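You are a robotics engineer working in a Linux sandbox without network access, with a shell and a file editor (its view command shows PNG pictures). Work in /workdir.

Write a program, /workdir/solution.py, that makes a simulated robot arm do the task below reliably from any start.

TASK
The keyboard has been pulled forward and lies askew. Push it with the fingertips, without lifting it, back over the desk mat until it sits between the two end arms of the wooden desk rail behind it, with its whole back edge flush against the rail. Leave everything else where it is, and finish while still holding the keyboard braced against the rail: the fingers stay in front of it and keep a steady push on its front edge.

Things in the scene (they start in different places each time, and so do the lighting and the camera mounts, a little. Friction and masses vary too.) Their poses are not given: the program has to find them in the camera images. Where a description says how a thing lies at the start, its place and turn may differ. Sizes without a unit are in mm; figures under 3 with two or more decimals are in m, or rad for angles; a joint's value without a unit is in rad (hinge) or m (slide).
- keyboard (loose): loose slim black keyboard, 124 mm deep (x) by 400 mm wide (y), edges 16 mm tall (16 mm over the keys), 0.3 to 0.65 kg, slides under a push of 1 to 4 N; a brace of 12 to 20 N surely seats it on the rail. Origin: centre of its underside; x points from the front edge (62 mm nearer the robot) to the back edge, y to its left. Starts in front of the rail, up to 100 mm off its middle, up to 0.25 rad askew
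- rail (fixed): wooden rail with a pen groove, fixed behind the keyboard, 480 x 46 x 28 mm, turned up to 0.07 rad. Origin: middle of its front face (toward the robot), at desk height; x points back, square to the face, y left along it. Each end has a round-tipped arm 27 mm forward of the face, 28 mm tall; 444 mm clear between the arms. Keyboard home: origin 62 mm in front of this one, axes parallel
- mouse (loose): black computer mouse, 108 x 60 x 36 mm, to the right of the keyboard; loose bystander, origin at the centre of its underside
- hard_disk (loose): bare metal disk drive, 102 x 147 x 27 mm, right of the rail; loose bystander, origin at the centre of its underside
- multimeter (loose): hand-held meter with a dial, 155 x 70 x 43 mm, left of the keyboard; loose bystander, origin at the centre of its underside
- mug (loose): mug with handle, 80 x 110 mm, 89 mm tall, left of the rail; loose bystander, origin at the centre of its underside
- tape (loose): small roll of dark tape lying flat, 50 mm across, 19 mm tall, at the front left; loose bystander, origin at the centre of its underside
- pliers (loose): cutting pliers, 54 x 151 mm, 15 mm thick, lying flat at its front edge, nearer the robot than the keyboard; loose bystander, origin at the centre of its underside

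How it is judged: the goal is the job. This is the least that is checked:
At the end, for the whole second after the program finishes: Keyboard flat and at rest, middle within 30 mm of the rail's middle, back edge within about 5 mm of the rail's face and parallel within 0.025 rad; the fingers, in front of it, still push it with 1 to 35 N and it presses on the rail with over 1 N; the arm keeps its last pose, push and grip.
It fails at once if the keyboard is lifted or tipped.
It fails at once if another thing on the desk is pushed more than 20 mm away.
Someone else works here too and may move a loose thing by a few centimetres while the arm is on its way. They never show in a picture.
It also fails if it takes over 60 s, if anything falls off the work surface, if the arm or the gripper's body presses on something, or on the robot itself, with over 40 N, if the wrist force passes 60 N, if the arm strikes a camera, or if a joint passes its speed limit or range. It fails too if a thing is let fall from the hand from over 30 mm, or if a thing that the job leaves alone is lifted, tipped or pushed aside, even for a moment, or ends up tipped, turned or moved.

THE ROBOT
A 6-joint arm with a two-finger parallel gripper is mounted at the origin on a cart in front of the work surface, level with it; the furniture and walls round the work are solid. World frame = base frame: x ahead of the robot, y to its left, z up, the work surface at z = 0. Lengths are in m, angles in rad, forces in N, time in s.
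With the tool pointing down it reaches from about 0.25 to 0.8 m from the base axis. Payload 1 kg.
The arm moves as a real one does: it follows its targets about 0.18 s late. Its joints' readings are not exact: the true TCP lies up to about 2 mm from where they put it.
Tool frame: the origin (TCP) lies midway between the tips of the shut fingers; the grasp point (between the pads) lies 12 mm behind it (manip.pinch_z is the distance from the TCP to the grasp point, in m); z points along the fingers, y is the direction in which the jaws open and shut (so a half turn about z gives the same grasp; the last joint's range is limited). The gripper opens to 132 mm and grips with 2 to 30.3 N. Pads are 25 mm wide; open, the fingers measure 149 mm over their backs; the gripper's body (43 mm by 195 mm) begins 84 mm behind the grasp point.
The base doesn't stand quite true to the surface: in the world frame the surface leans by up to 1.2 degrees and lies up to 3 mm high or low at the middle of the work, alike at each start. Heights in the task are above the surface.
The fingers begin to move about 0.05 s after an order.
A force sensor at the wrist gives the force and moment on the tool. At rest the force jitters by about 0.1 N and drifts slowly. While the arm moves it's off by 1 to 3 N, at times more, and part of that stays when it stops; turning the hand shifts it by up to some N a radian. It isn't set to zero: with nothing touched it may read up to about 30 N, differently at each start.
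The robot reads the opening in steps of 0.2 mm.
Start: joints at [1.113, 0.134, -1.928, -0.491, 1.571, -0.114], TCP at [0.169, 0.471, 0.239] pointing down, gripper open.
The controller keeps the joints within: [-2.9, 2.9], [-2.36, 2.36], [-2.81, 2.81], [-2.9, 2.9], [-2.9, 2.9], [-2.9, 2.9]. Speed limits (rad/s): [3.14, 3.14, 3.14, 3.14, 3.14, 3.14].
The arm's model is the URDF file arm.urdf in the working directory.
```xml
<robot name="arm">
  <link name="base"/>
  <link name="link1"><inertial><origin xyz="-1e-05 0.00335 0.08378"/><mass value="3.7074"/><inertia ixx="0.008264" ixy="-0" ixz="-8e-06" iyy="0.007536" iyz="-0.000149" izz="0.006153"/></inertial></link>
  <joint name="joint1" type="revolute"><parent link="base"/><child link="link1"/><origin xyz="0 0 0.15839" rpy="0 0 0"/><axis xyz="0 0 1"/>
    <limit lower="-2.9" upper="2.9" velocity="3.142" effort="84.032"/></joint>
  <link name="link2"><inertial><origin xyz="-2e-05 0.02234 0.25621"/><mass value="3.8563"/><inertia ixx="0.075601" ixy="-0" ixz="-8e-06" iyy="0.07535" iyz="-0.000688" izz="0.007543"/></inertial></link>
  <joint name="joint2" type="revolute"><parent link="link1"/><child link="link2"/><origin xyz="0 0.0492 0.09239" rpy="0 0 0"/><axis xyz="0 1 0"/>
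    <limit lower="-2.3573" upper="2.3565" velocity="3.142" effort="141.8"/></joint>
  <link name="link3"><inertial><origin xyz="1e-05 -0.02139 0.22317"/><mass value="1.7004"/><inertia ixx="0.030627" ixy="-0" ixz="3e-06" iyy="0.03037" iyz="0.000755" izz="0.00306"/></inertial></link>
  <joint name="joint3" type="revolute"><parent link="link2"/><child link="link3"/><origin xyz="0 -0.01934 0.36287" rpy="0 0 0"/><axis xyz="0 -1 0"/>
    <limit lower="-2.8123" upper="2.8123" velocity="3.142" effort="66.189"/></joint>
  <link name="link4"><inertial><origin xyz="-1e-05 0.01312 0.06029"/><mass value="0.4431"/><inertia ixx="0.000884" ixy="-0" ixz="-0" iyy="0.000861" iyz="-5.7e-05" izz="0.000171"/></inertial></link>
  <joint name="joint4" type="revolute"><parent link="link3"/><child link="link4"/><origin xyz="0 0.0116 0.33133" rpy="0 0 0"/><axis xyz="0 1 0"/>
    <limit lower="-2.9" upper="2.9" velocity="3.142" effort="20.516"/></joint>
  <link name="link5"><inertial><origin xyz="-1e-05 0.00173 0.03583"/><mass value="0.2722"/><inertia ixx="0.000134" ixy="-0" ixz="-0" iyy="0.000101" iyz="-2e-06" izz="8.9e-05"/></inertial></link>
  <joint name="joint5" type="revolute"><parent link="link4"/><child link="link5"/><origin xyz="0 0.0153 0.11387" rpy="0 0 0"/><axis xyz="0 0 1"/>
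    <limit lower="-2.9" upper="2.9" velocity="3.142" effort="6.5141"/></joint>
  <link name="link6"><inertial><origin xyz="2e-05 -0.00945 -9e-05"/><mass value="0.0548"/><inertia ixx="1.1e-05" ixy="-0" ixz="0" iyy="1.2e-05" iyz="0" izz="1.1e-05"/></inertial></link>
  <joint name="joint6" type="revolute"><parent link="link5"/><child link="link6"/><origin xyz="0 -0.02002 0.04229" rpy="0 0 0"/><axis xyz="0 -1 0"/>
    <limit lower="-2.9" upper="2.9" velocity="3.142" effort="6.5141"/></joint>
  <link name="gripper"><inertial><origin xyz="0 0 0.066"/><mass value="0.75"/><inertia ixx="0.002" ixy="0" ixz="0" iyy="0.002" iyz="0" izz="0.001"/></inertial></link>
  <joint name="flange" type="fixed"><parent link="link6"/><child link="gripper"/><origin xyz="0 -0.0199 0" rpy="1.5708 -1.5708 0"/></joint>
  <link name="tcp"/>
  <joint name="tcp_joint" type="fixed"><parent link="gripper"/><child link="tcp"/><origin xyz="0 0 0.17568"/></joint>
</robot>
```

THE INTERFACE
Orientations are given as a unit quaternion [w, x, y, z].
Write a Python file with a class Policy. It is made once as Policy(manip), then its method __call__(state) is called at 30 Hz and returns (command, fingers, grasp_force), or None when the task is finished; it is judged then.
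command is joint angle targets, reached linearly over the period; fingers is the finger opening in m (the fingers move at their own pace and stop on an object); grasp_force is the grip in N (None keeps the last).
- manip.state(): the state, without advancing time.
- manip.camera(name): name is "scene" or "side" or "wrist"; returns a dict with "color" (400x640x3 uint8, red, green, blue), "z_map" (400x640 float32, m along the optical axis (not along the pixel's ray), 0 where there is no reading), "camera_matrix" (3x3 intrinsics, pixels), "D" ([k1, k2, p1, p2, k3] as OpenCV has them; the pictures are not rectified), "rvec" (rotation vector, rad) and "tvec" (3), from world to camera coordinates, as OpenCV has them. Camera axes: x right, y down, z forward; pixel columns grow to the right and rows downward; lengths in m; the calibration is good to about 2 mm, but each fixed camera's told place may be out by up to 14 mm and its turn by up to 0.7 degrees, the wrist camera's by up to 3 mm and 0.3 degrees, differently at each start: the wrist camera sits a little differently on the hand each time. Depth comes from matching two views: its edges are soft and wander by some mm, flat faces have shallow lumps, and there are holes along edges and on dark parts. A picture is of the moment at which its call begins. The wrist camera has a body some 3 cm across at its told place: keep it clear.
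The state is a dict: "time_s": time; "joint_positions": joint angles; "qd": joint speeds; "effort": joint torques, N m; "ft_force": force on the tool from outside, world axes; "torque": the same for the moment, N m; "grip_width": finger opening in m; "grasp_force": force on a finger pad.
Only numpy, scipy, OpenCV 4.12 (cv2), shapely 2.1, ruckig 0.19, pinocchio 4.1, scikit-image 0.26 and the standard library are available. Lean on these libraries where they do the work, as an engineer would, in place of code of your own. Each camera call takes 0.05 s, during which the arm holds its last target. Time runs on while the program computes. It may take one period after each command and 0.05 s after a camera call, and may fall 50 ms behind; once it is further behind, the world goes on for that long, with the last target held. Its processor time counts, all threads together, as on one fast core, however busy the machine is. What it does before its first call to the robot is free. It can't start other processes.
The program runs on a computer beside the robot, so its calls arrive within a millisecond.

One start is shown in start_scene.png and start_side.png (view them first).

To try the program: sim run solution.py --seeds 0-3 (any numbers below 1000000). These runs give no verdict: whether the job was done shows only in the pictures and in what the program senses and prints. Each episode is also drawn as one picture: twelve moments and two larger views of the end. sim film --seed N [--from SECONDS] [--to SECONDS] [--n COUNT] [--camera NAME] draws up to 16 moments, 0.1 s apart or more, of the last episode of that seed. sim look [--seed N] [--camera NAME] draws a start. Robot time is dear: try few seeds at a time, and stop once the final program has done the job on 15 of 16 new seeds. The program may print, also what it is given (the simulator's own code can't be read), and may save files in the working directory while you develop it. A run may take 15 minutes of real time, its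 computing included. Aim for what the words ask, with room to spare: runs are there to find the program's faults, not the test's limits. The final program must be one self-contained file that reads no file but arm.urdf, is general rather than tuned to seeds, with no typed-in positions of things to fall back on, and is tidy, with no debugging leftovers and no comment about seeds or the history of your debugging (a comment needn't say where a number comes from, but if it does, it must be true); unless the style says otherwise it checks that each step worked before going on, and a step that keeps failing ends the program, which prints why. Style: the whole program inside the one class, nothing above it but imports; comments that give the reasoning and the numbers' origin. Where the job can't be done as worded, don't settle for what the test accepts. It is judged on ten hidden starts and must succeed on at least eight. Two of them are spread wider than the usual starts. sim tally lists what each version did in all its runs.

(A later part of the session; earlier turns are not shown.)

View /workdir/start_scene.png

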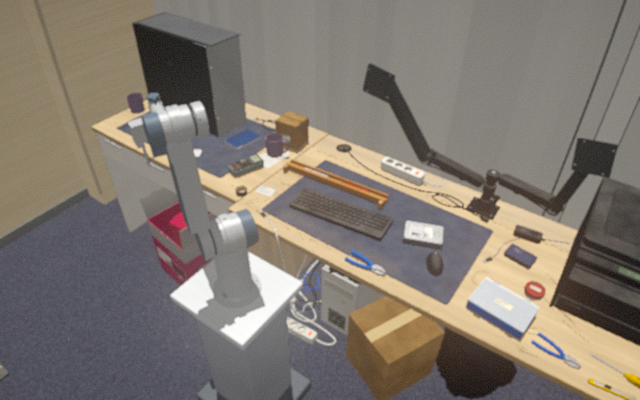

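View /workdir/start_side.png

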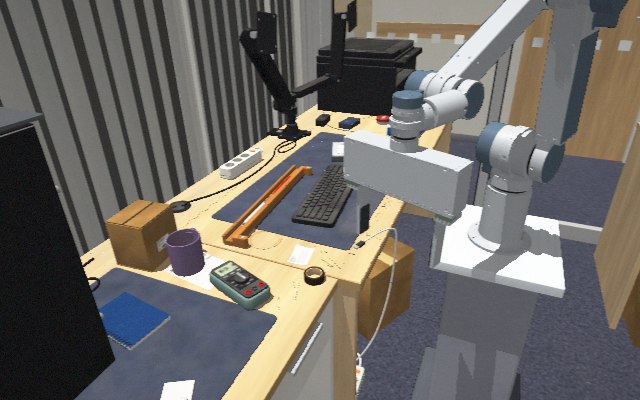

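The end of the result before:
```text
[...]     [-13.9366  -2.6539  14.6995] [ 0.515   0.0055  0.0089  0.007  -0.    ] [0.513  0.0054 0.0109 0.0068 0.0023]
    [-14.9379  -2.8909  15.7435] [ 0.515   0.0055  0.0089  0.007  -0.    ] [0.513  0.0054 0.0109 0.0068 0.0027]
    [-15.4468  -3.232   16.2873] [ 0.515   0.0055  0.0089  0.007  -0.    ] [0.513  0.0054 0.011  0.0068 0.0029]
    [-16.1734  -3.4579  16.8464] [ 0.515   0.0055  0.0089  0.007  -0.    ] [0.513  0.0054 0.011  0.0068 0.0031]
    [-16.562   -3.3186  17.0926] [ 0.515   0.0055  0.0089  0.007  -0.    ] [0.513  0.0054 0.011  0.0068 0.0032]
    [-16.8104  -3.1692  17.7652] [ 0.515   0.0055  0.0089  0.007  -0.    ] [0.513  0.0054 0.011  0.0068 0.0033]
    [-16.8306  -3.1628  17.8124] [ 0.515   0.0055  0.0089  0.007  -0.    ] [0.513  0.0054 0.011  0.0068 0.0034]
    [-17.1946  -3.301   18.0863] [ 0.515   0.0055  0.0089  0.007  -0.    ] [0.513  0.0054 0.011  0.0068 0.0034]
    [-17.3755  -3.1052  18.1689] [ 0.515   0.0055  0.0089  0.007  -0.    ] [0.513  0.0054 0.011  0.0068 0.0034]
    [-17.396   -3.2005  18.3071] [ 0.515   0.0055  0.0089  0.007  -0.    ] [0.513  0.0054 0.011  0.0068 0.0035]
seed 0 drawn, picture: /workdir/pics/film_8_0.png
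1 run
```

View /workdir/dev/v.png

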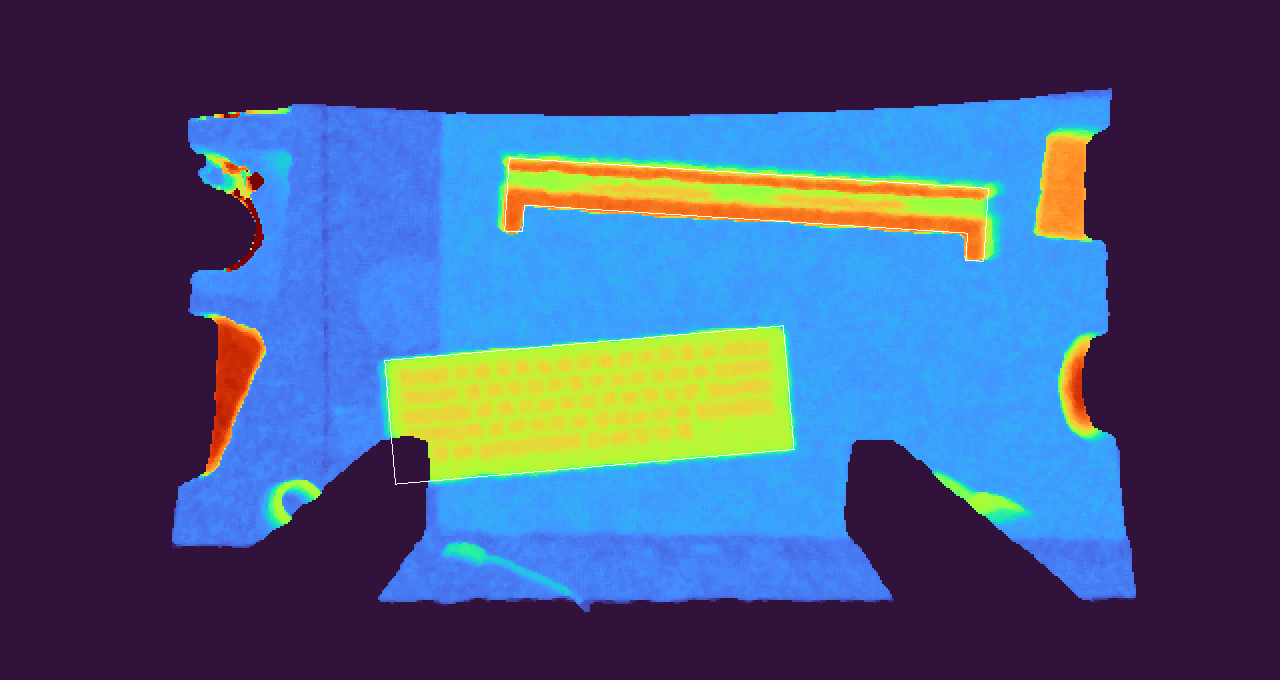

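```bash
cd /workdir; cat > solution.py <<'E'
import itertools

import cv2
import numpy as np
import pinocchio as pin
import ruckig
import shapely
from scipy import ndimage, optimize


class Policy:
    """Pushes the keyboard home with two spread fingertips and holds it against the rail.

    The wrist camera's depth gives a height map with the rail, the keyboard and all else in it.
    Two fingertips on one edge steer the keyboard along an arc as if it were fixed to the hand,
    so a short search finds the pushes, on its front or its ends, that take it home past the
    other things. Only the first push of a plan is made; then the arm looks and plans again.

    Everything is in the frame of the mat's top (the world frame with the lean taken out).
    A pose is (x, y, yaw); a hand pose is (x, y, yaw, height, pitch); a twist is a push's travel
    (x, y, turn) in the keyboard's own axes; a grip is (yaw of the hand on the keyboard, offset
    of the hand along the pushed edge, finger opening).
    """

    class Failure(Exception):
        """A step that cannot be made to work; it ends the program."""

    DT = 1 / 30
    LAST_LOOK = 50.0  # s; a push begun later would not end within the 60 s allowed

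    # Sizes from the task; KB_X, KB_Y, RAIL_Y and FINGER_X are half sizes.
    KB_X, KB_Y, KB_TOP = 0.062, 0.200, 0.016
    RAIL_Y, RAIL_DEPTH, RAIL_TOP = 0.240, 0.046, 0.028
    ARM_LENGTH, ARM_INNER = 0.027, 0.222
    FINGER_X, FINGER_THICKNESS, OPEN = 0.0125, 0.0085, 0.132

    # The height map covers the desk within the arm's reach.
    CELL = 0.002
    MAP_ORIGIN = np.array([0.20, -0.64])
    MAP_SHAPE = (340, 640)

    LOOK_HEIGHT, LOOK_PITCH = 0.38, -0.2  # the wrist camera then sees about 0.9 by 0.5 m of desk
    TIP_HEIGHT = 0.007  # clear of the mat and well on the 16 mm edge, with 4 mm of error either way
    STAND_OFF = 0.012  # fingers land this far from the edge: twice the camera's and arm's errors

    FRICTION_RADIUS = 0.14  # measured: how far the keyboard turns under an off-centre push
    MAX_SLANT = 0.5  # sideways over forward travel; measured, the fingertips start to slip near 1
    BLOCKED_FORCE = 9.0  # sliding takes up to 4 N, and the moving sensor is up to 3 N off
    BRACE_FORCE = 15.0  # within the 12 to 20 N that surely seat the keyboard

    # Grips. The spread on an end keeps both fingers off its rounded corners. The last push
    # keeps the fingers on either side of the middle, so that the brace loads the whole edge.
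    FRONT_GRIPS = [(0, offset, opening) for offset in (-0.11, -0.07, -0.035, 0, 0.035, 0.07, 0.11)
                   for opening in (0.132, 0.08)]
    END_GRIPS = [(yaw, offset, opening) for yaw in (-np.pi / 2, np.pi / 2)
                 for offset, opening in ((0, 0.08), (-0.018, 0.044), (0.018, 0.044))]
    LAST_GRIPS = [(0, -0.035, 0.132), (0, 0, 0.132), (0, 0.035, 0.132), (0, 0, 0.08)]

    def __init__(self, manip):
        self.manip = manip
        self.model = pin.buildModelFromUrdf("arm.urdf")
        self.data = self.model.createData()
        self.tcp = self.model.getFrameId("tcp")
        self.keyboard_shape = shapely.box(-self.KB_X, -self.KB_Y, self.KB_X, self.KB_Y)
        self.rail_shape = shapely.difference(
            shapely.box(-self.ARM_LENGTH, -self.RAIL_Y, self.RAIL_DEPTH, self.RAIL_Y),
            shapely.box(-1, -self.ARM_INNER, 0, self.ARM_INNER))
        self.outline = np.array(self.keyboard_shape.segmentize(0.016).exterior.coords)
        self.mat = pin.SE3.Identity()
        self.heights = np.full(self.MAP_SHAPE, np.nan, np.float32)
        self.opening = self.OPEN
        self.state = self.q = self.rays = self.eye = None
        self.rail = self.keyboard = self.room = self.finger_room = None
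        self.steps = self.job()

    def __call__(self, state):
        self.state = state
        try:
            q = next(self.steps, None)
        except self.Failure as reason:
            print(f"Giving up: {reason}")
            return None
        return None if q is None else (q, self.opening, 20.0)

    # ---- The job ----

    def job(self):
        self.q = np.array(self.state["joint_positions"])
        yield from self.find_rail()
        while self.state["time_s"] < self.LAST_LOOK:
            yield from self.find_keyboard()
            twist, grip, last = self.plan()
            path = self.keyboard_path(twist, last)
            if (yield from self.land(path, grip)):
                rest = yield from self.hold(0.4)
                yield from self.push(path, grip, rest)
                if last and (yield from self.brace(rest)) and self.seated():
                    print("Done: the keyboard is braced against the rail.")
                    return
                self.keyboard = path[-1]
            yield from self.withdraw()
        raise self.Failure("the keyboard is not seated and there is no time for another push")

    def find_rail(self):
        """Find the mat's plane and the rail, looking at the middle of the arm's reach first."""
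        for x, y in ((0.52, 0), (0.56, -0.1), (0.56, 0.1)):
            yield from self.move([x, y, 0, self.LOOK_HEIGHT, self.LOOK_PITCH])
            yield from self.hold(0.3)
            points, colours = self.cloud()
            self.fit_mat(points, colours)
            top = self.height_map(points)
            self.keyboard = self.locate(top, self.keyboard_shape, self.KB_TOP, 0.6)
            if self.keyboard is not None:
                top[self.footprint(self.keyboard_shape, self.keyboard, 0.004)] = 0
                self.rail = self.locate(top, self.rail_shape, self.RAIL_TOP, 0.2)
            if self.rail is not None:
                self.remember(top)
                return
        raise self.Failure("the rail and the keyboard are not to be seen")

    def find_keyboard(self):
        """Look from above the keyboard's front edge, where the fingers hide nothing near it."""
        self.opening = self.OPEN
        for shift in (-0.07, -0.02, -0.11):
            x, y = self.keyboard[:2]
            yield from self.move([max(x + shift, 0.34), y, 0, self.LOOK_HEIGHT, self.LOOK_PITCH])
            yield from self.hold(0.3)
            top = self.height_map(self.cloud()[0])
            pose = self.locate(top, self.keyboard_shape, self.KB_TOP, 0.6)
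            if pose is not None:
                self.keyboard = pose
                self.remember(top)
                return
        raise self.Failure("the keyboard is not to be seen")

    def land(self, path, grip):
        """Lower the fingers beside the edge; False if the scene has changed or they touch something."""
        self.opening = grip[2]
        spot = self.hand_on(path[0], grip, self.STAND_OFF)
        # Stops for a look: with the keyboard's ends still in view, then above the tallest
        # thing that may lie beside it (43 mm), then just above the keyboard itself.
        for height in (0.16, 0.06, 0.028):
            yield from self.move([*spot, height, 0])
            yield from self.hold(0.2)
            if self.scene_changed(path, spot):
                print("Something has moved; looking again.")
                return False
        rest = yield from self.hold(0.2)
        free = yield from self.move([*spot, self.TIP_HEIGHT, 0], 0.02, lambda: self.load(rest)[2] > 6)
        if not free:
            print("The fingers touched something on the way down; looking again.")
        return free

    def push(self, path, grip, rest):
        """Take the hand along with the keyboard's path, until its end or until it is blocked."""
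        path = np.vstack([path[:1], path])
        hands = self.hand_on(path, grip, 0)
        hands[0] = self.hand(self.q)[:3]
        speeds = np.full(len(path), 0.04)
        if grip[0] == 0:
            # Head-on, the arm (measured: 8 N/mm) runs on for its 0.18 s lag after a contact,
            # so it slows before the tips of the rail's arms and again before the rail's face.
            depth = self.depth_in_rail(self.relative(self.rail, path))
            speeds = np.interp(depth, [-0.055, -0.04, -0.012, -0.007], [0.04, 0.012, 0.012, 0.007])
        speeds[1] = max(speeds[1], 0.015)  # the stand-off is crossed before anything can block
        steps = np.linalg.norm(np.diff(hands, axis=0) * [1, 1, grip[2] / 2], axis=1)
        times = np.r_[0, np.cumsum(steps / speeds[1:])]
        for t in np.arange(self.DT, times[-1] + self.DT, self.DT):
            if np.linalg.norm(self.load(rest)[:2]) > self.BLOCKED_FORCE:
                self.halt()
                break
            yield self.command([*(np.interp(t, times, column) for column in hands.T), self.TIP_HEIGHT, 0])
        yield from self.hold(0.25)

    def brace(self, rest):
        """Lean on the keyboard until the push is steady and shared by both fingers."""
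        hand = self.hand(self.q)
        ahead = np.array([np.cos(self.rail[2]), np.sin(self.rail[2])])
        steady = 0
        for _ in range(round(5 / self.DT)):
            load = self.load(rest)
            lack = self.BRACE_FORCE + load[:2] @ ahead
            # At 8 N/mm this gain closes the error in about half a second, well behind the lag.
            hand[:2] += 0.00025 * lack * self.DT * ahead
            # One finger alone makes about 1 N m; yielding to it brings the other on.
            hand[2] += 0.012 * load[5] * self.DT
            yield self.command(hand)
            steady = steady + 1 if abs(lack) < 1 and abs(load[5]) < 0.4 else 0
            if steady * self.DT > 0.6:
                break
        if abs(lack) > 3:
            print("The push does not settle; looking again.")
        return abs(lack) <= 3

    def seated(self):
        """Check the braced keyboard's front edge against the rail.

        Caught on one of the rail's 27 mm arms it would stand at least 13 mm out and, if it
        touched the face with its other end, 0.06 rad askew.
        """
        hand = self.relative(self.rail, self.hand(self.state["joint_positions"])[:3])
        middle = hand[0] + self.FINGER_X + self.KB_X
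        guess = self.compose(self.rail, np.array([middle, 0, 0]))
        pose = self.fit_edges(self.height_map(self.cloud()[0]), self.keyboard_shape, self.KB_TOP, guess)
        if pose is not None:
            x, _, yaw = self.relative(self.rail, pose)
            if abs(x + self.KB_X) < 0.008 and abs(yaw) < 0.02:
                return True
        print("The keyboard is not flush with the rail; looking again.")
        return False

    def withdraw(self):
        """Back off the edge before rising, so that the fingers do not drag it up."""
        hand = self.hand(self.q)
        if hand[3] < self.TIP_HEIGHT + 0.001:
            hand[:3] = self.compose(hand[:3], np.array([-0.008, 0, 0]))
            yield from self.move(hand, 0.05)
            yield from self.hold(0.15)
        hand[3] = max(hand[3], 0.06)
        yield from self.move(hand)

    # ---- Planning ----

    def plan(self):
        """Return the first push of the cheapest plan of up to three: twist, grip, is it the last."""
        start = self.keyboard[None]
        _, twists, grips, costs = self.last_pushes(start)
        options = [(costs.min(), twists[costs.argmin()], grips[costs.argmin()], True)] if len(costs) else []

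        # Each push before the last costs 1, so a cheap enough last push cannot be bettered.
        if not options or options[0][0] > 1:
            poses, twists, grips, costs = self.early_pushes(self.keyboard)
            totals = costs + self.finishing_costs(poses)
            if not np.isfinite(totals).any():
                promise = costs + 10 * abs(self.relative(self.rail, poses)[:, 1])
                for i in np.argsort(promise)[:24:2]:
                    later, _, _, later_costs = self.early_pushes(poses[i])
                    totals[i] = costs[i] + np.min(later_costs + self.finishing_costs(later), initial=np.inf)
            if np.isfinite(totals).any():
                options.append((totals.min(), twists[totals.argmin()], grips[totals.argmin()], False))
        if not options:
            raise self.Failure("no pushes take the keyboard home without touching something else")
        return min(options, key=lambda option: option[0])[1:]

    def early_pushes(self, start):
        """Workable pushes that prepare the last one: end poses, twists, grips and costs."""
        _, off_middle, askew = self.relative(self.rail, start)
        lengths = [0.015, 0.025, 0.04, 0.06, 0.08, 0.105, 0.13, 0.16, max(abs(off_middle), 0.01)]
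        moves = np.array([(length, length * slant, -askew * share) for length in lengths
                          for slant in np.linspace(-0.48, 0.48, 9) for share in (0, 0.5, 1)])
        grips = np.repeat(self.FRONT_GRIPS + self.END_GRIPS, len(moves), axis=0)
        twists = np.resize(moves, grips.shape)
        twists[:, :2] = self.rotate(grips[:, 0], twists[:, :2])
        costs = 1 + self.push_costs(np.broadcast_to(start, twists.shape), twists, grips, False)
        order = np.argsort(costs)[:np.isfinite(costs).sum()]
        best = order[np.unique(twists[order], axis=0, return_index=True)[1]]  # one grip per twist
        return self.arc(start, twists[best], 1.0), twists[best], grips[best], costs[best]

    def last_pushes(self, starts):
        """Workable pushes to the rail: index of the start, twists, grips and costs.

        Each is an arc that squares and centres the keyboard some way before the rail's face,
        best before its arms, and then goes straight on.
        """
        choices = np.array([(i, gap, slack, *grip) for i, gap, slack, grip in itertools.product(
            range(len(starts)), (0.04, 0.02, 0.005, -0.005), (0, 0.01), self.LAST_GRIPS)]).reshape(-1, 6)
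        index, (gap, slack), grips = choices[:, 0].astype(int), choices[:, 1:3].T, choices[:, 3:]
        begin = self.relative(self.rail, starts)[index]
        off_middle = np.clip(begin[:, 1], -slack, slack)
        twists = self.relative(begin, np.c_[-self.KB_X - gap, off_middle, np.zeros(len(gap))])
        twists[:, :2] = self.rotate(-twists[:, 2] / 2, twists[:, :2])
        # Where the arc ends at the face, the rail does the squaring, but less predictably.
        costs = self.push_costs(starts[index], twists, grips, True, rail_turns=gap < 0)
        costs += 30 * abs(off_middle) + 3 * (0.04 - gap) + 10 * abs(begin[:, 2]) * (gap < 0)
        good = np.isfinite(costs)
        return index[good], twists[good], grips[good], costs[good]

    def finishing_costs(self, poses):
        index, _, _, costs = self.last_pushes(poses)
        best = np.full(len(poses), np.inf)
        np.minimum.at(best, index, costs)
        return best

    def push_costs(self, starts, twists, grips, last, rail_turns=False):
        """Rate pushes by how little margin they leave; infinite for those that will not work."""
        def shortfall(margin, least, ample):
            return np.where(margin < least, np.inf, np.clip(1 - margin / ample, 0, 1) ** 2)

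        # Quasi-static sliding needs a force along the travel and a moment of radius^2 * turn
        # on the same scale. That force must cross the edge between the two fingers, even if
        # the radius squared is a quarter out, and within the friction of the fingertips.
        forward, sideways = self.rotate(-grips[:, 0], twists[:, :2]).T
        length = np.maximum(forward, 1e-6)
        slant = sideways / length
        turning = np.where(rail_turns, 0, self.FRICTION_RADIUS ** 2 * twists[:, 2] / length)
        crossing = -turning - self.half_length(grips) * slant
        spread = (grips[:, 2] + self.FINGER_THICKNESS) / 2
        costs = shortfall(spread - abs(crossing - grips[:, 1]) - abs(turning) / 4, 0.005, 0.05)
        costs += np.where((forward > 0) & (abs(slant) < self.MAX_SLANT), 2 * slant ** 2 + forward, np.inf)

        live = np.isfinite(costs)
        grips = grips[live, None]
        paths = self.arc(starts[live, None], twists[live, None], np.linspace(0, 1, 10))
        in_rail = self.relative(self.rail, paths)
        if last:
            run_in = np.repeat(in_rail[:, -1:], 3, axis=1)
            run_in[..., 0] += (-self.KB_X - run_in[..., 0]) * np.array([1, 2, 3]) / 3
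            in_rail = np.concatenate([in_rail, run_in], axis=1)
            paths = self.compose(self.rail, in_rail)
        else:
            depth = self.depth_in_rail(in_rail)
            costs[live] += shortfall(np.maximum(depth[:, 0], 0) - depth.max(1), -0.002, 0.01) / 2

        # Room round the keyboard: what is close at the start need only come no closer.
        things = self.sample(self.room, self.place(paths[:, :, None], self.outline)).min(2)
        for room, least, ample in ((things, 0.006, 0.025), (self.room_to_arms(in_rail), 0.008, 0.02)):
            costs[live] += shortfall(room[:, 1:].min(1), np.minimum(least, room[:, 0] - 0.002), ample)

        hands = np.concatenate([self.hand_on(paths[:, :1], grips, self.STAND_OFF), self.hand_on(paths, grips, 0)], 1)
        tips = np.stack(np.broadcast_arrays(
            np.array([-1, 0, 1, -1, 0, 1]) * self.FINGER_X,
            np.array([-1, -1, -1, 1, 1, 1]) * spread[live, None, None]), -1)
        room = self.sample(self.finger_room, self.place(hands[:, :, None], tips)).min((1, 2))
        costs[live] += 2 * shortfall(room - self.FINGER_THICKNESS / 2, 0.004, 0.02)
        return costs

    def keyboard_path(self, twist, last):
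        """The keyboard's poses along a push; the last push aims 10 mm past the rail's face."""
        path = self.arc(self.keyboard, twist, np.linspace(0, 1, 30))
        if last:
            left = 0.01 - self.depth_in_rail(self.relative(self.rail, path[-1]))
            path = np.vstack([path, self.arc(path[-1], np.array([left, 0, 0]), np.linspace(0, 1, 30)[1:])])
        return path

    def depth_in_rail(self, poses):
        """How far the keyboard's leading back corner is past the rail's face (poses in its frame)."""
        return poses[..., 0] + self.KB_X * np.cos(poses[..., 2]) + self.KB_Y * abs(np.sin(poses[..., 2]))

    def room_to_arms(self, poses):
        """Distance from the keyboard to the rail's arms, each taken as a row of discs."""
        radius = (self.RAIL_Y - self.ARM_INNER) / 2
        discs = np.array([(x, side * (self.ARM_INNER + radius))
                          for x in np.linspace(radius - self.ARM_LENGTH, 0, 3) for side in (-1, 1)])
        beyond = abs(self.rotate(-poses[..., None, 2], discs - poses[..., None, :2])) - [self.KB_X, self.KB_Y]
        distance = np.linalg.norm(np.maximum(beyond, 0), axis=-1) + np.minimum(beyond.max(-1), 0)
        return distance.min(-1) - radius

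    def half_length(self, grips):
        """Distance from the keyboard's middle to the edge that a grip pushes."""
        return np.where(grips[..., 0] == 0, self.KB_X, self.KB_Y)

    def hand_on(self, poses, grips, stand_off):
        """Pose of the hand with a grip on the keyboard; the camera is over the keyboard."""
        spot = np.stack([-self.half_length(grips) - self.FINGER_X - stand_off, grips[..., 1]], -1)
        return self.compose(poses, np.concatenate([self.rotate(grips[..., 0], spot), grips[..., :1]], -1))

    # ---- Plane geometry; all of it broadcasts ----

    @staticmethod
    def rotate(angle, points):
        c, s, x, y = np.cos(angle), np.sin(angle), points[..., 0], points[..., 1]
        return np.stack([c * x - s * y, s * x + c * y], -1)

    def place(self, pose, points):
        return self.rotate(pose[..., 2], points) + pose[..., :2]

    def compose(self, a, b):
        return np.concatenate([self.place(a, b[..., :2]), a[..., 2:] + b[..., 2:]], -1)

    def relative(self, a, b):
        step = b - a
        return np.concatenate([self.rotate(-a[..., 2], step[..., :2]), step[..., 2:]], -1)

    def arc(self, start, twist, share):
        """Pose after a share of a twist; for these small turns the chord is as long as the arc."""
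        step = twist * np.asarray(share)[..., None]
        return self.compose(start, np.concatenate([self.rotate(step[..., 2] / 2, step[..., :2]), step[..., 2:]], -1))

    # ---- Seeing ----

    def cloud(self):
        """World points and their colours from the wrist camera, without the fingers."""
        shot = self.manip.camera("wrist")
        depth = shot["z_map"]
        if self.rays is None:
            pixels = np.indices(depth.shape, np.float32)[::-1].reshape(2, -1).T.copy()
            flat = cv2.undistortPoints(pixels[:, None], shot["camera_matrix"], np.asarray(shot["D"]))
            self.rays = np.c_[flat[:, 0], np.ones(len(flat))]
        rotation = cv2.Rodrigues(np.asarray(shot["rvec"]))[0]
        self.eye = -np.ravel(shot["tvec"]) @ rotation
        points = (self.rays * depth.reshape(-1, 1)) @ rotation + self.eye
        tool = self.tool(self.state["joint_positions"])
        x, y, z = ((points - tool.translation) @ tool.rotation).T
        middle = (self.state["grip_width"] + self.FINGER_THICKNESS) / 2
        fingers = (abs(x) < self.FINGER_X + 0.005) & (abs(abs(y) - middle) < 0.009) & (z < -0.001)
        # The margin takes in the soft depth edges round the fingers.
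        fingers = cv2.dilate(fingers.reshape(depth.shape).astype(np.uint8), np.ones((15, 15), np.uint8))
        keep = ((fingers == 0) & (depth > 0)).ravel()
        return points[keep], shot["color"].reshape(-1, 3)[keep]

    def fit_mat(self, points, colours):
        """Fit the mat's plane: the commonest level near z = 0, leaving out the reddish wood."""
        near = points[(abs(points[:, 2]) < 0.02) & (colours[:, 2] > 0.8 * colours[:, 0])][::10]
        if len(near) < 1000:
            raise self.Failure("the desk mat is not to be seen")
        design = np.c_[near[:, :2], np.ones(len(near))]
        plane = np.array([0, 0, np.percentile(near[:, 2], 35)])
        for band in (0.008, 0.005, 0.003, 0.002, 0.0015, 0.0015):
            flat = abs(design @ plane - near[:, 2]) < band
            plane = np.linalg.lstsq(design[flat], near[flat, 2], rcond=None)[0]
        self.mat = pin.SE3(pin.rpy.rpyToMatrix(plane[1], -plane[0], 0), np.array([0, 0, plane[2]]))

    def height_map(self, points):
        """Height above the mat in each cell, small holes filled; NaN where nothing was seen."""
        points = (points - self.mat.translation) @ self.mat.rotation
        cells = np.rint((points[:, :2] - self.MAP_ORIGIN) / self.CELL).astype(int)
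        inside = ((cells >= 0) & (cells < self.MAP_SHAPE)).all(1) & (points[:, 2] > -0.03)
        top = np.full(self.MAP_SHAPE, -1, np.float32)
        np.maximum.at(top.ravel(), np.ravel_multi_index(cells[inside].T, self.MAP_SHAPE),
                      points[inside, 2].astype(np.float32))
        filled = cv2.morphologyEx(top, cv2.MORPH_CLOSE, np.ones((5, 5), np.uint8))
        top = cv2.medianBlur(np.where(top > -1, top, filled), 3)
        return np.where(top > -1, top, np.nan)

    def locate(self, top, shape, height, turn):
        """Find a thing of known outline and height, turned by up to `turn`; None if it is not there."""
        # The band reaches down to the floor of the rail's groove and up over the keys.
        mask = ((top > 0.010) & (top < height + 0.007))[::2, ::2].astype(np.float32)
        offsets = np.moveaxis(np.mgrid[-45:46, -70:71], 0, -1) * 2 * self.CELL
        with_rim = shape.buffer(0.012)
        best, pose = 0.5, None  # at least half of the outline must be filled
        for yaw in np.arange(-turn, turn + 0.01, 0.025):
            x, y = np.moveaxis(self.rotate(-yaw, offsets), -1, 0)
            inside = shapely.contains_xy(shape, x, y)
            kernel = (2.0 * inside - shapely.contains_xy(with_rim, x, y)) / inside.sum()
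            scores = cv2.filter2D(mask, -1, kernel, borderType=cv2.BORDER_CONSTANT)
            if scores.max() > best:
                cell = np.array(np.unravel_index(scores.argmax(), scores.shape))
                best, pose = scores.max(), np.append(self.MAP_ORIGIN + cell * 2 * self.CELL, yaw)
        return None if pose is None else self.fit_edges(top, shape, height, pose)

    def fit_edges(self, top, shape, height, pose):
        """Refine a pose from where the map falls through half height across each visible edge."""
        corners = np.array(shapely.orient_polygons(shape).exterior.coords)
        spots, normals = [], []
        for a, b in zip(corners[:-1], corners[1:]):
            length = np.linalg.norm(b - a)
            along = (b - a) / length
            for s in np.arange(0.012, length - 0.010, 0.004):
                spots.append(a + s * along)
                normals.append([along[1], -along[0]])
        spots, normals = np.array(spots), np.array(normals)
        across = np.arange(-0.012, 0.0165, 0.001)
        profiles = self.sample(top, self.place(pose, spots[:, None] + across[:, None] * normals[:, None]))
        high = profiles > height / 2
        seen = high[:, 0] & (profiles[:, -1] < height / 4)
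        if seen.sum() < 15:
            return None
        spots, normals = spots[seen], normals[seen]
        edges = across[-1 - high[seen, ::-1].argmax(1)]
        # Depth smears along the line of sight past an edge that faces away from the camera.
        sight = (self.place(pose, spots) - self.eye[:2]) / self.eye[2]
        edges -= np.maximum((sight * self.rotate(pose[2], normals)).sum(1), 0) * height / 2
        design = np.c_[normals, spots[:, 0] * normals[:, 1] - spots[:, 1] * normals[:, 0]]
        prior = np.array([0.3, 0.3, 0.01])  # weak: it only holds what no visible edge fixes
        fit = optimize.least_squares(lambda step: np.r_[design @ step - edges, prior * step],
                                     np.zeros(3), loss="soft_l1", f_scale=0.001)
        return self.compose(pose, fit.x)

    def remember(self, top):
        """Add a view to the map of the other things and work out the room they leave."""
        self.heights = np.where(np.isnan(top), self.heights, top)
        self.heights[self.footprint(self.keyboard_shape, self.keyboard, 0.008)] = 0
        # Over 5 mm is well above the depth noise and the papers, and just below the fingertips.
        things = (self.heights > 0.005) & ~self.footprint(self.rail_shape, self.rail, 0.014)
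        things = ndimage.binary_opening(things, np.ones((3, 3)))
        self.room, self.finger_room = (
            self.CELL * cv2.distanceTransform((~solid).astype(np.uint8), cv2.DIST_L2, 5)
            for solid in (things, things | self.footprint(self.rail_shape, self.rail, 0)))

    def scene_changed(self, path, spot):
        """Whether a fresh view shows the keyboard shifted, or something new in the push's way."""
        top = self.height_map(self.cloud()[0])
        gone = (top < self.KB_TOP / 2) & self.footprint(self.keyboard_shape, self.keyboard, -0.007)
        way = self.footprint(shapely.box(-self.FINGER_X, -self.opening / 2, 0.03, self.opening / 2), spot, 0.015)
        for pose in path[::4]:
            way |= self.footprint(self.keyboard_shape, pose, 0.02)
        # Views differ by some mm, so only what stands clear of everything known counts as new.
        known = (self.finger_room < 0.009) | self.footprint(self.keyboard_shape, self.keyboard, 0.009)
        new = ndimage.binary_opening((top > 0.008) & way & ~known, np.ones((2, 2)))
        if gone.sum() + new.sum() < 20:
            return False
        self.heights[new] = top[new]  # kept in case the fingers hide it in the next view
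        return True

    def sample(self, grid, points):
        cells = np.rint((points - self.MAP_ORIGIN) / self.CELL).astype(int)
        return grid.take(np.ravel_multi_index((cells[..., 0], cells[..., 1]), self.MAP_SHAPE, mode="clip"))

    def footprint(self, shape, pose, margin):
        """Map cells covered by a shape grown by a margin."""
        outline = self.place(pose, np.array(shape.buffer(margin).exterior.coords))
        cells = np.rint((outline - self.MAP_ORIGIN) / self.CELL * 16).astype(np.int32)
        return cv2.fillPoly(np.zeros(self.MAP_SHAPE, np.uint8), [cells[:, ::-1].copy()], 1, shift=4) > 0

    # ---- Moving ----

    def tool(self, q):
        pin.framesForwardKinematics(self.model, self.data, q)
        return self.data.oMf[self.tcp].copy()

    def hand(self, q):
        tool = self.mat.actInv(self.tool(q))
        _, pitch, yaw = pin.rpy.matrixToRpy(tool.rotation @ np.diag([1.0, -1, -1]))
        return np.array([*tool.translation[:2], yaw, tool.translation[2], pitch])

    def command(self, hand):
        """Joint targets for a hand pose near the last one, by damped Newton steps."""
        x, y, yaw, height, pitch = hand
        down = pin.rpy.rpyToMatrix(0, pitch, yaw) @ np.diag([1.0, -1, -1])
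        goal = self.mat * pin.SE3(down, np.array([x, y, height]))
        for _ in range(3):
            error = pin.log6(self.tool(self.q).actInv(goal)).vector
            jacobian = pin.computeFrameJacobian(self.model, self.data, self.q, self.tcp, pin.LOCAL)
            self.q = self.q + np.linalg.solve(jacobian.T @ jacobian + 1e-5 * np.eye(6), jacobian.T @ error)
        if (self.q < self.model.lowerPositionLimit).any() or (self.q > self.model.upperPositionLimit).any():
            raise self.Failure("the move is out of the joints' range")
        return self.q

    def move(self, goal, speed=0.5, blocked=None):
        """Straight move of the hand; False if it was stopped by `blocked`."""
        request = ruckig.InputParameter(5)
        request.current_position = list(self.hand(self.q))
        request.target_position = list(goal)
        scale = np.array([1, 1, 3, 1, 3])  # rad per m: the turns keep pace with the travel
        request.max_velocity = list(speed * scale)
        request.max_acceleration = list(1.5 * scale)
        request.max_jerk = list(12.0 * scale)
        request.synchronization = ruckig.Synchronization.Phase
        path = ruckig.Trajectory(5)
        ruckig.Ruckig(5).calculate(request, path)
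        for t in np.arange(self.DT, path.duration + self.DT, self.DT):
            if blocked and blocked():
                self.halt()
                return False
            before = self.q
            after = self.command(path.at_time(min(t, path.duration))[0])
            periods = 1 + int(abs(after - before).max() / (2.4 * self.DT))  # the limit is 3.14 rad/s
            yield from np.linspace(before, after, periods + 1)[1:]
        return True

    def halt(self):
        """Drop the lead that the target has on the arm, so that it presses no further."""
        self.q = np.array(self.state["joint_positions"])

    def hold(self, seconds):
        """Keep still; returns the sensor's reading at the end, to serve as its zero."""
        readings = []
        for _ in range(round(seconds / self.DT)):
            yield self.q
            readings.append(self.load(0))
        return np.mean(readings[-4:], axis=0)

    def load(self, rest):
        """Force and moment on the tool, less a reading at rest."""
        return np.r_[self.state["ft_force"], self.state["torque"]] - rest
E
cat > dev/log.txt <<'E'

Base = Policy
class Policy(Base):
    def __init__(s, m):
        np.set_printoptions(precision=4, suppress=True, linewidth=200)
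        super().__init__(m); s.n=0
    def L(s,*a): print(f"{s.state['time_s']:.1f}",*a)
    def find_rail(s):
        s.id=int(abs(s.state['ft_force'][0])*1000)
        yield from super().find_rail(); s.L('id',s.id,'rail',s.rail,'kb',s.relative(s.rail,s.keyboard),'mat z',s.mat.translation[2].round(4))
    def plan(s):
        import time,pickle
        s.n+=1;pickle.dump((s.heights,s.rail,s.keyboard),open(f'dev/maps/{s.id}_{s.n}.pkl','wb'))
        t=time.process_time();s.L('kb',s.relative(s.rail,s.keyboard))
        r=super().plan();s.L('  plan',*r,'->',s.relative(s.rail,s.arc(s.keyboard,r[0],1.)),round(time.process_time()-t,2));return r
    def scene_changed(s,p,spot):
        r=super().scene_changed(p,spot)
        if r:s.L('changed at',s.hand(s.q)[3].round(3))
        return r
    def push(s,p,g,rest):
        F=[]
        for q in super().push(p,g,rest):
            F.append(s.load(rest));yield q
        F=np.array(F);s.L('  pushed median',np.median(F[:,:3],0).round(1),'max',abs(F[:,:3]).max(0).round(1),'end',F[-1].round(1))
    def brace(s,rest):
        r=yield from super().brace(rest)
        s.L('  brace',s.load(rest).round(2),'hand',s.relative(s.rail,s.hand(s.state['joint_positions'])[:3]));s.rest=rest
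        return r
    def fit_edges(s,*a):
        s.fe=super().fit_edges(*a);return s.fe
    def seated(s):
        r=super().seated();s.L('  seat',None if s.fe is None else s.relative(s.rail,s.fe));return r
E
mkdir -p dev/maps; cat > dev/run.sh <<'E'
cd /workdir; cat solution.py dev/log.txt > dev/logged.py; sim run dev/logged.py --seeds $1 | grep -v drawn
E
bash dev/run.sh 0-3
```

```text
seed 0: ran (54.26 s, 3.16 s of it while the program computed)
  peaks (forces smoothed over 0.04 s; joint_speed as a share of its limit): {'wrist_N': 1.44, 'joint_speed': 0.65}
  printed:
    1.7 id 5322 rail [ 0.6573 -0.1046 -0.0656] kb [-0.1921  0.1416  0.1495] mat z -0.0001
    3.0 kb [-0.1919  0.1413  0.1484]
    3.0   plan [ 0.     -0.1413 -0.    ] [-1.5708  0.      0.08  ] False -> [-0.171   0.0016  0.1484] 0.1
    5.0 changed at 0.16
    Something has moved; looking again.
    6.8 kb [-0.1922  0.1416  0.1497]
    6.8   plan [ 0.     -0.1416 -0.    ] [-1.5708  0.      0.08  ] False -> [-0.1711  0.0016  0.1497] 0.09
    9.7 changed at 0.06
    Something has moved; looking again.
    11.5 kb [-0.1921  0.1412  0.148 ]
    11.5   plan [ 0.     -0.1412 -0.    ] [-1.5708  0.      0.08  ] False -> [-0.1712  0.0015  0.148 ] 0.08
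    13.5 changed at 0.16
    Something has moved; looking again.
    15.3 kb [-0.192   0.1414  0.1502]
    15.3   plan [ 0.     -0.1414 -0.    ] [-1.5708  0.      0.08  ] False -> [-0.1709  0.0016  0.1502] 0.08
    18.2 changed at 0.06
    Something has moved; looking again.
    20.0 kb [-0.192   0.1415  0.1496]
    20.0   plan [ 0.     -0.1415 -0.    ] [-1.5708  0.      0.08  ] False -> [-0.1709  0.0016  0.1496] 0.09
    22.9 changed at 0.06
    Something has moved; looking again.
    24.7 kb [-0.1921  0.142   0.1494]
    24.7   plan [ 0.    -0.142 -0.   ] [-1.5708  0.      0.08  ] False -> [-0.1709  0.0016  0.1494] 0.07
    27.6 changed at 0.06
    Something has moved; looking again.
    29.4 kb [-0.192   0.1415  0.1509]
    29.4   plan [ 0.     -0.1415 -0.    ] [-1.5708  0.      0.08  ] False -> [-0.1707  0.0016  0.1509] 0.09
    31.4 changed at 0.16
    Something has moved; looking again.
    33.2 kb [-0.1921  0.1412  0.1513]
    33.2   plan [ 0.     -0.1412 -0.    ] [-1.5708  0.      0.08  ] False -> [-0.1708  0.0016  0.1513] 0.07
    36.1 changed at 0.06
    Something has moved; looking again.
    37.9 kb [-0.192   0.1415  0.1502]
    37.9   plan [ 0.     -0.1415 -0.    ] [-1.5708  0.      0.08  ] False -> [-0.1708  0.0016  0.1502] 0.07
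    40.7 changed at 0.06
    Something has moved; looking again.
    42.6 kb [-0.1922  0.1417  0.1502]
    42.6   plan [ 0.     -0.1417 -0.    ] [-1.5708  0.      0.08  ] False -> [-0.171   0.0016  0.1502] 0.07
    44.5 changed at 0.16
    Something has moved; looking again.
    46.3 kb [-0.1919  0.1414  0.1514]
    46.3   plan [ 0.     -0.1414 -0.    ] [-1.5708  0.      0.08  ] False -> [-0.1706  0.0016  0.1514] 0.09
    48.2 changed at 0.16
    Something has moved; looking again.
    50.1 kb [-0.192   0.1418  0.1514]
    50.1   plan [ 0.     -0.1418 -0.    ] [-1.5708  0.      0.08  ] False -> [-0.1706  0.0016  0.1514] 0.07
    52.9 changed at 0.06
    Something has moved; looking again.
    Giving up: the keyboard is not seated and there is no time for another push
seed 1: ran (53.04 s, 3.92 s of it while the program computed)
  peaks (forces smoothed over 0.04 s; joint_speed as a share of its limit): {'wrist_N': 1.44, 'joint_speed': 0.58}
  printed:
    1.7 id 1560 rail [ 0.6829 -0.0122  0.0674] kb [-0.1987 -0.0839 -0.1024] mat z 0.0015
    3.0 kb [-0.1998 -0.0849 -0.0971]
    3.0   plan [0.     0.0849 0.    ] [1.5708 0.     0.08  ] False -> [-0.1916 -0.0004 -0.0971] 0.15
    5.1 changed at 0.16
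    Something has moved; looking again.
    7.0 kb [-0.2001 -0.085  -0.0968]
    7.0   plan [0.    0.085 0.   ] [1.5708 0.     0.08  ] False -> [-0.1919 -0.0004 -0.0968] 0.13
    9.0 changed at 0.16
    Something has moved; looking again.
    10.8 kb [-0.2001 -0.0853 -0.0968]
    10.8   plan [0.     0.0853 0.    ] [1.5708 0.     0.08  ] False -> [-0.1919 -0.0004 -0.0968] 0.16
    13.8 changed at 0.06
    Something has moved; looking again.
    15.7 kb [-0.2002 -0.0856 -0.0992]
    15.7   plan [0.     0.0856 0.    ] [1.5708 0.     0.08  ] False -> [-0.1917 -0.0004 -0.0992] 0.14
    17.7 changed at 0.16
    Something has moved; looking again.
    19.6 kb [-0.2003 -0.0849 -0.0989]
    19.6   plan [0.     0.0849 0.    ] [1.5708 0.     0.08  ] False -> [-0.1919 -0.0004 -0.0989] 0.12
    21.6 changed at 0.16
    Something has moved; looking again.
    23.4 kb [-0.2    -0.0849 -0.098 ]
    23.4   plan [0.     0.0849 0.    ] [1.5708 0.     0.08  ] False -> [-0.1917 -0.0004 -0.098 ] 0.15
    25.5 changed at 0.16
    Something has moved; looking again.
    27.4 kb [-0.2001 -0.0848 -0.0981]
    27.4   plan [0.     0.0848 0.    ] [1.5708 0.     0.08  ] False -> [-0.1918 -0.0004 -0.0981] 0.17
    29.4 changed at 0.16
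    Something has moved; looking again.
    31.3 kb [-0.1998 -0.0849 -0.096 ]
    31.3   plan [0.     0.0849 0.    ] [1.5708 0.     0.08  ] False -> [-0.1917 -0.0004 -0.096 ] 0.17
    34.2 changed at 0.06
    Something has moved; looking again.
    36.1 kb [-0.1999 -0.085  -0.098 ]
    36.1   plan [0.    0.085 0.   ] [1.5708 0.     0.08  ] False -> [-0.1915 -0.0004 -0.098 ] 0.15
    38.1 changed at 0.16
    Something has moved; looking again.
    40.0 kb [-0.2    -0.0852 -0.0982]
    40.0   plan [0.     0.0852 0.    ] [1.5708 0.     0.08  ] False -> [-0.1916 -0.0004 -0.0982] 0.14
    42.0 changed at 0.16
    Something has moved; looking again.
    43.9 kb [-0.2002 -0.0851 -0.0979]
    43.9   plan [0.     0.0851 0.    ] [1.5708 0.     0.08  ] False -> [-0.1919 -0.0004 -0.0979] 0.16
    46.9 changed at 0.06
    Something has moved; looking again.
    48.7 kb [-0.1999 -0.0848 -0.0964]
    48.7   plan [0.     0.0848 0.    ] [1.5708 0.     0.08  ] False -> [-0.1917 -0.0004 -0.0964] 0.18
    51.7 changed at 0.06
    Something has moved; looking again.
    Giving up: the keyboard is not seated and there is no time for another push
seed 2: ran (21.47 s, 0.64 s of it while the program computed)
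  peaks (forces smoothed over 0.04 s; joint_speed as a share of its limit): {'wrist_N': 18.6, 'joint_speed': 0.48}; upsets: ['keyboard was moved 19 mm at 3.9 s']
  printed:
    1.7 id 397 rail [ 0.6857 -0.0655 -0.0586] kb [-0.1349  0.0213 -0.105 ] mat z -0.0004
    2.8 kb [-0.135   0.0214 -0.1012]
    2.8   plan [ 0.069  -0.018   0.1012] [0.    0.    0.132] True -> [-0.067  0.    -0.   ] 0.0
    4.2 changed at 0.16
    Something has moved; looking again.
    5.5 kb [-0.1178  0.0133 -0.103 ]
    5.5   plan [ 0.0514 -0.0107  0.103 ] [ 0.    -0.035  0.132] True -> [-0.067 -0.    -0.   ] 0.0
    18.1   pushed median [-1.1  0.4 -0.9] max [11.5  2.5  8.4] end [-11.1  -2.2   8.3   0.1   2.    0.7]
    20.1   brace [-14.69   0.49  11.35   0.21   2.65   0.01] hand [-0.1334 -0.036   0.0024]
    20.1   seat [-0.06   -0.     -0.0009]
    Done: the keyboard is braced against the rail.
seed 3: ran (21.89 s, 0.62 s of it while the program computed)
  peaks (forces smoothed over 0.04 s; joint_speed as a share of its limit): {'wrist_N': 21.17, 'joint_speed': 0.48}; upsets: ['keyboard was moved 25 mm at 3.8 s']
  printed:
    1.7 id 4851 rail [ 0.6818 -0.0473  0.0124] kb [-0.1326 -0.0243 -0.1349] mat z 0.0029
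    2.9 kb [-0.133  -0.0243 -0.1374]
    2.9   plan [0.0642 0.0288 0.1374] [ 0.    -0.035  0.132] True -> [-0.067  0.     0.   ] 0.0
    4.3 changed at 0.16
    Something has moved; looking again.
    5.6 kb [-0.1455 -0.0031 -0.1367]
    5.6   plan [0.0631 0.0074 0.1367] [ 0.    -0.035  0.132] True -> [-0.082 -0.     0.   ] 0.0
    18.1   pushed median [-1.9  0.1  2. ] max [11.6  1.5 12. ] end [-11.4   1.3  11.8   0.4   2.    0.1]
    20.5   brace [-14.68   2.34  14.98   0.43   2.68  -0.02] hand [-0.135  -0.035   0.0001]
    20.5   seat [-0.0592 -0.      0.0013]
    Done: the keyboard is braced against the rail.
4 run
```

```bash
cd /workdir; cat > dev/x2.txt <<'E'

Base = Policy
class Policy(Base):
    ims=[]
    def height_map(s,p):
        s.top=super().height_map(p);return s.top
    def scene_changed(s,p,spot):
        r=super().scene_changed(p,spot);print(r,s.state['grip_width'])
        c=s.manip.camera('wrist')
        v=cv2.applyColorMap(np.clip((np.nan_to_num(s.top,nan=-1)+.01)/.05*255,0,255).astype('u1'),cv2.COLORMAP_TURBO)
        v=cv2.resize(v[30:230,300:620],None,fx=2,fy=2,interpolation=0)[::-1,::-1]
        s.ims.append(np.hstack([c['color'][...,::-1],cv2.applyColorMap(np.clip(c['z_map']/.4*255,0,255).astype('u1'),cv2.COLORMAP_TURBO),v]))
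        if len(s.ims)==3:
            cv2.imwrite('dev/v.png',np.vstack(s.ims));raise s.Failure('x')
        return False
E
cat solution.py dev/x2.txt > dev/p3.py; sim run dev/p3.py --seeds 0
```

View /workdir/dev/v.png

```bash
cd /workdir; ls -t pics | head
```

```text
seed 0: ran (8.09 s, 0.49 s of it while the program computed)
  peaks (forces smoothed over 0.04 s; joint_speed as a share of its limit): {'wrist_N': 1.44, 'joint_speed': 0.63}
  printed:
    False 0.080028
    True 0.080028
    True 0.080028
    Giving up: x
seed 0 drawn, picture: /workdir/pics/film_13_0.png
1 run
```

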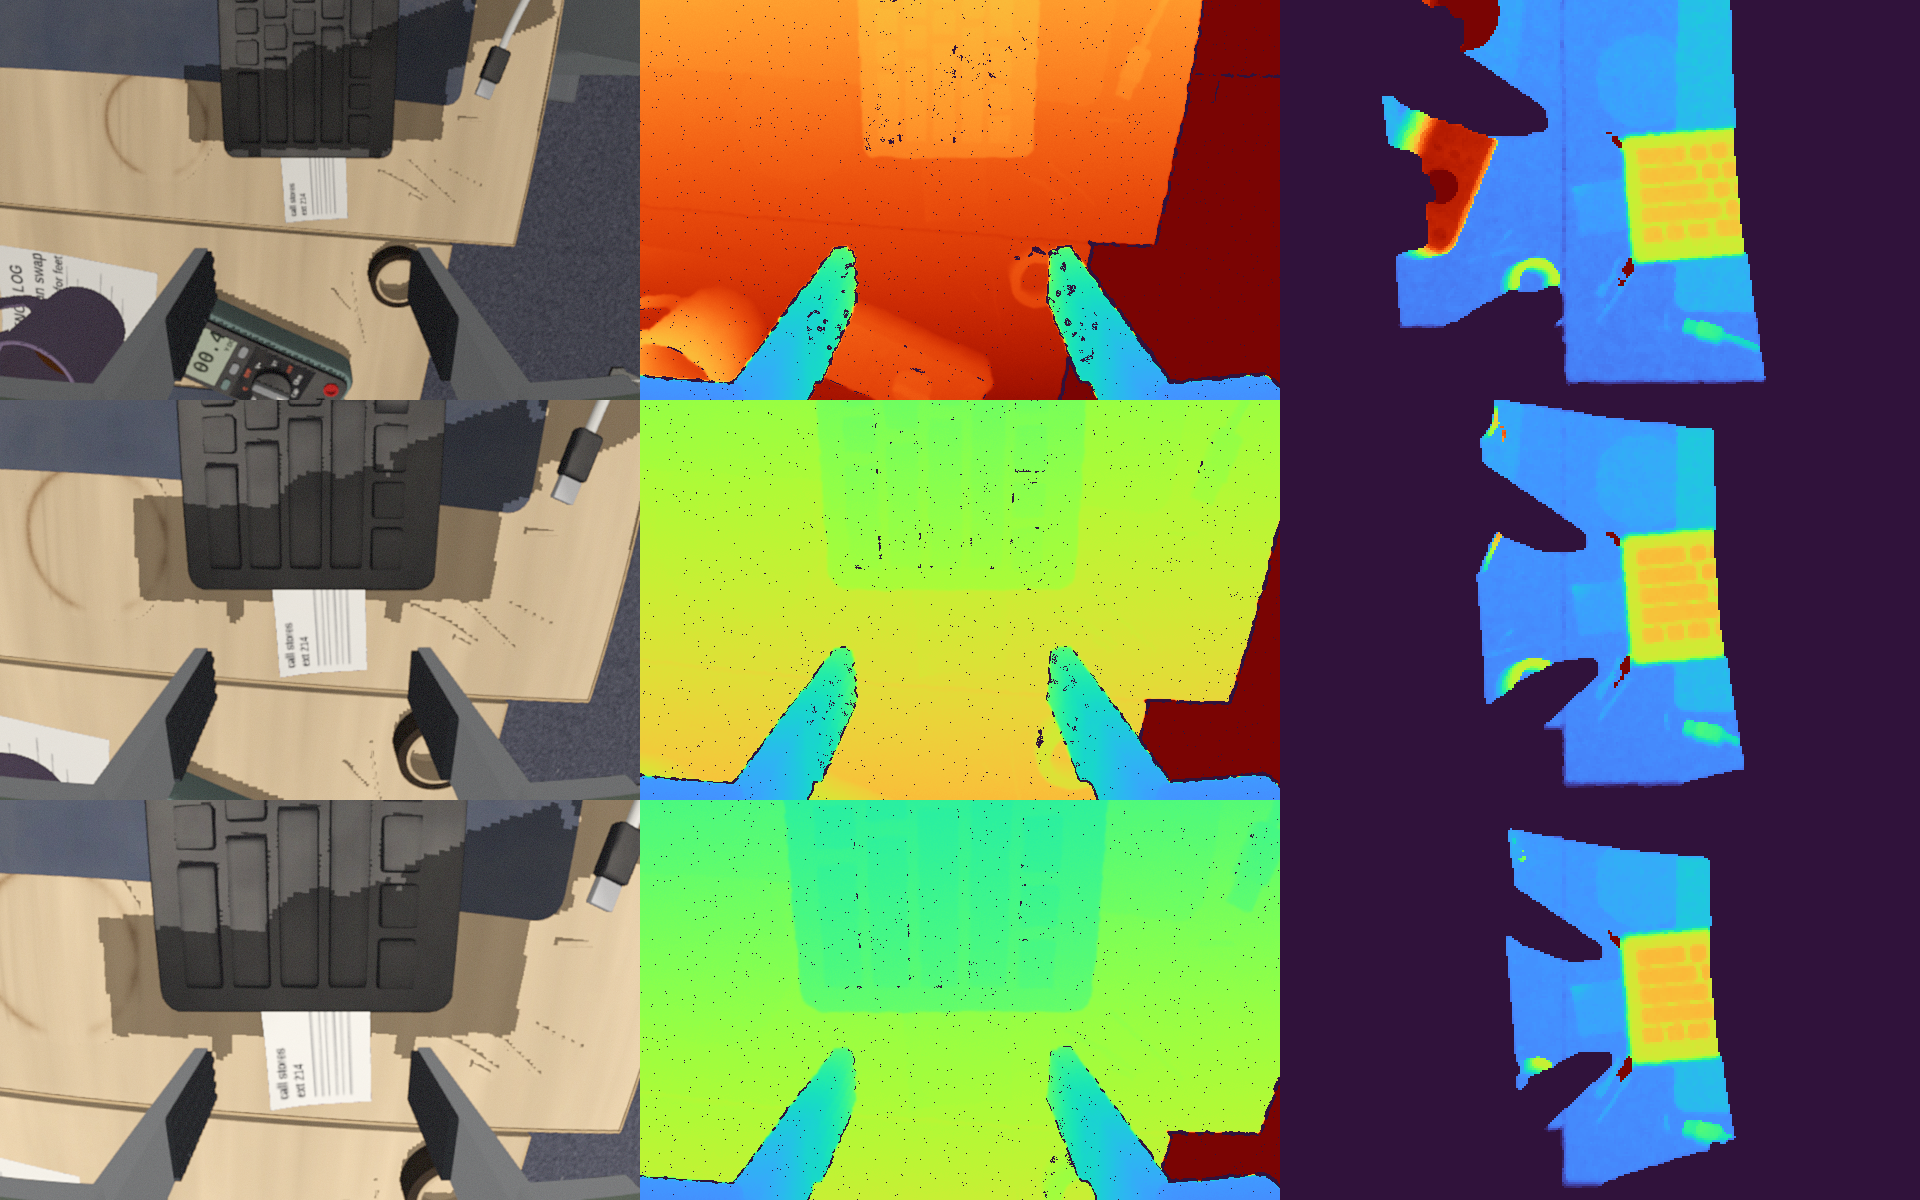

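```text
film_13_0.png
film_12_3.png
film_12_2.png
film_12_1.png
film_12_0.png
film_8_0.png
film_7_5.png
film_7_4.png
film_7_3.png
film_7_2.png
```

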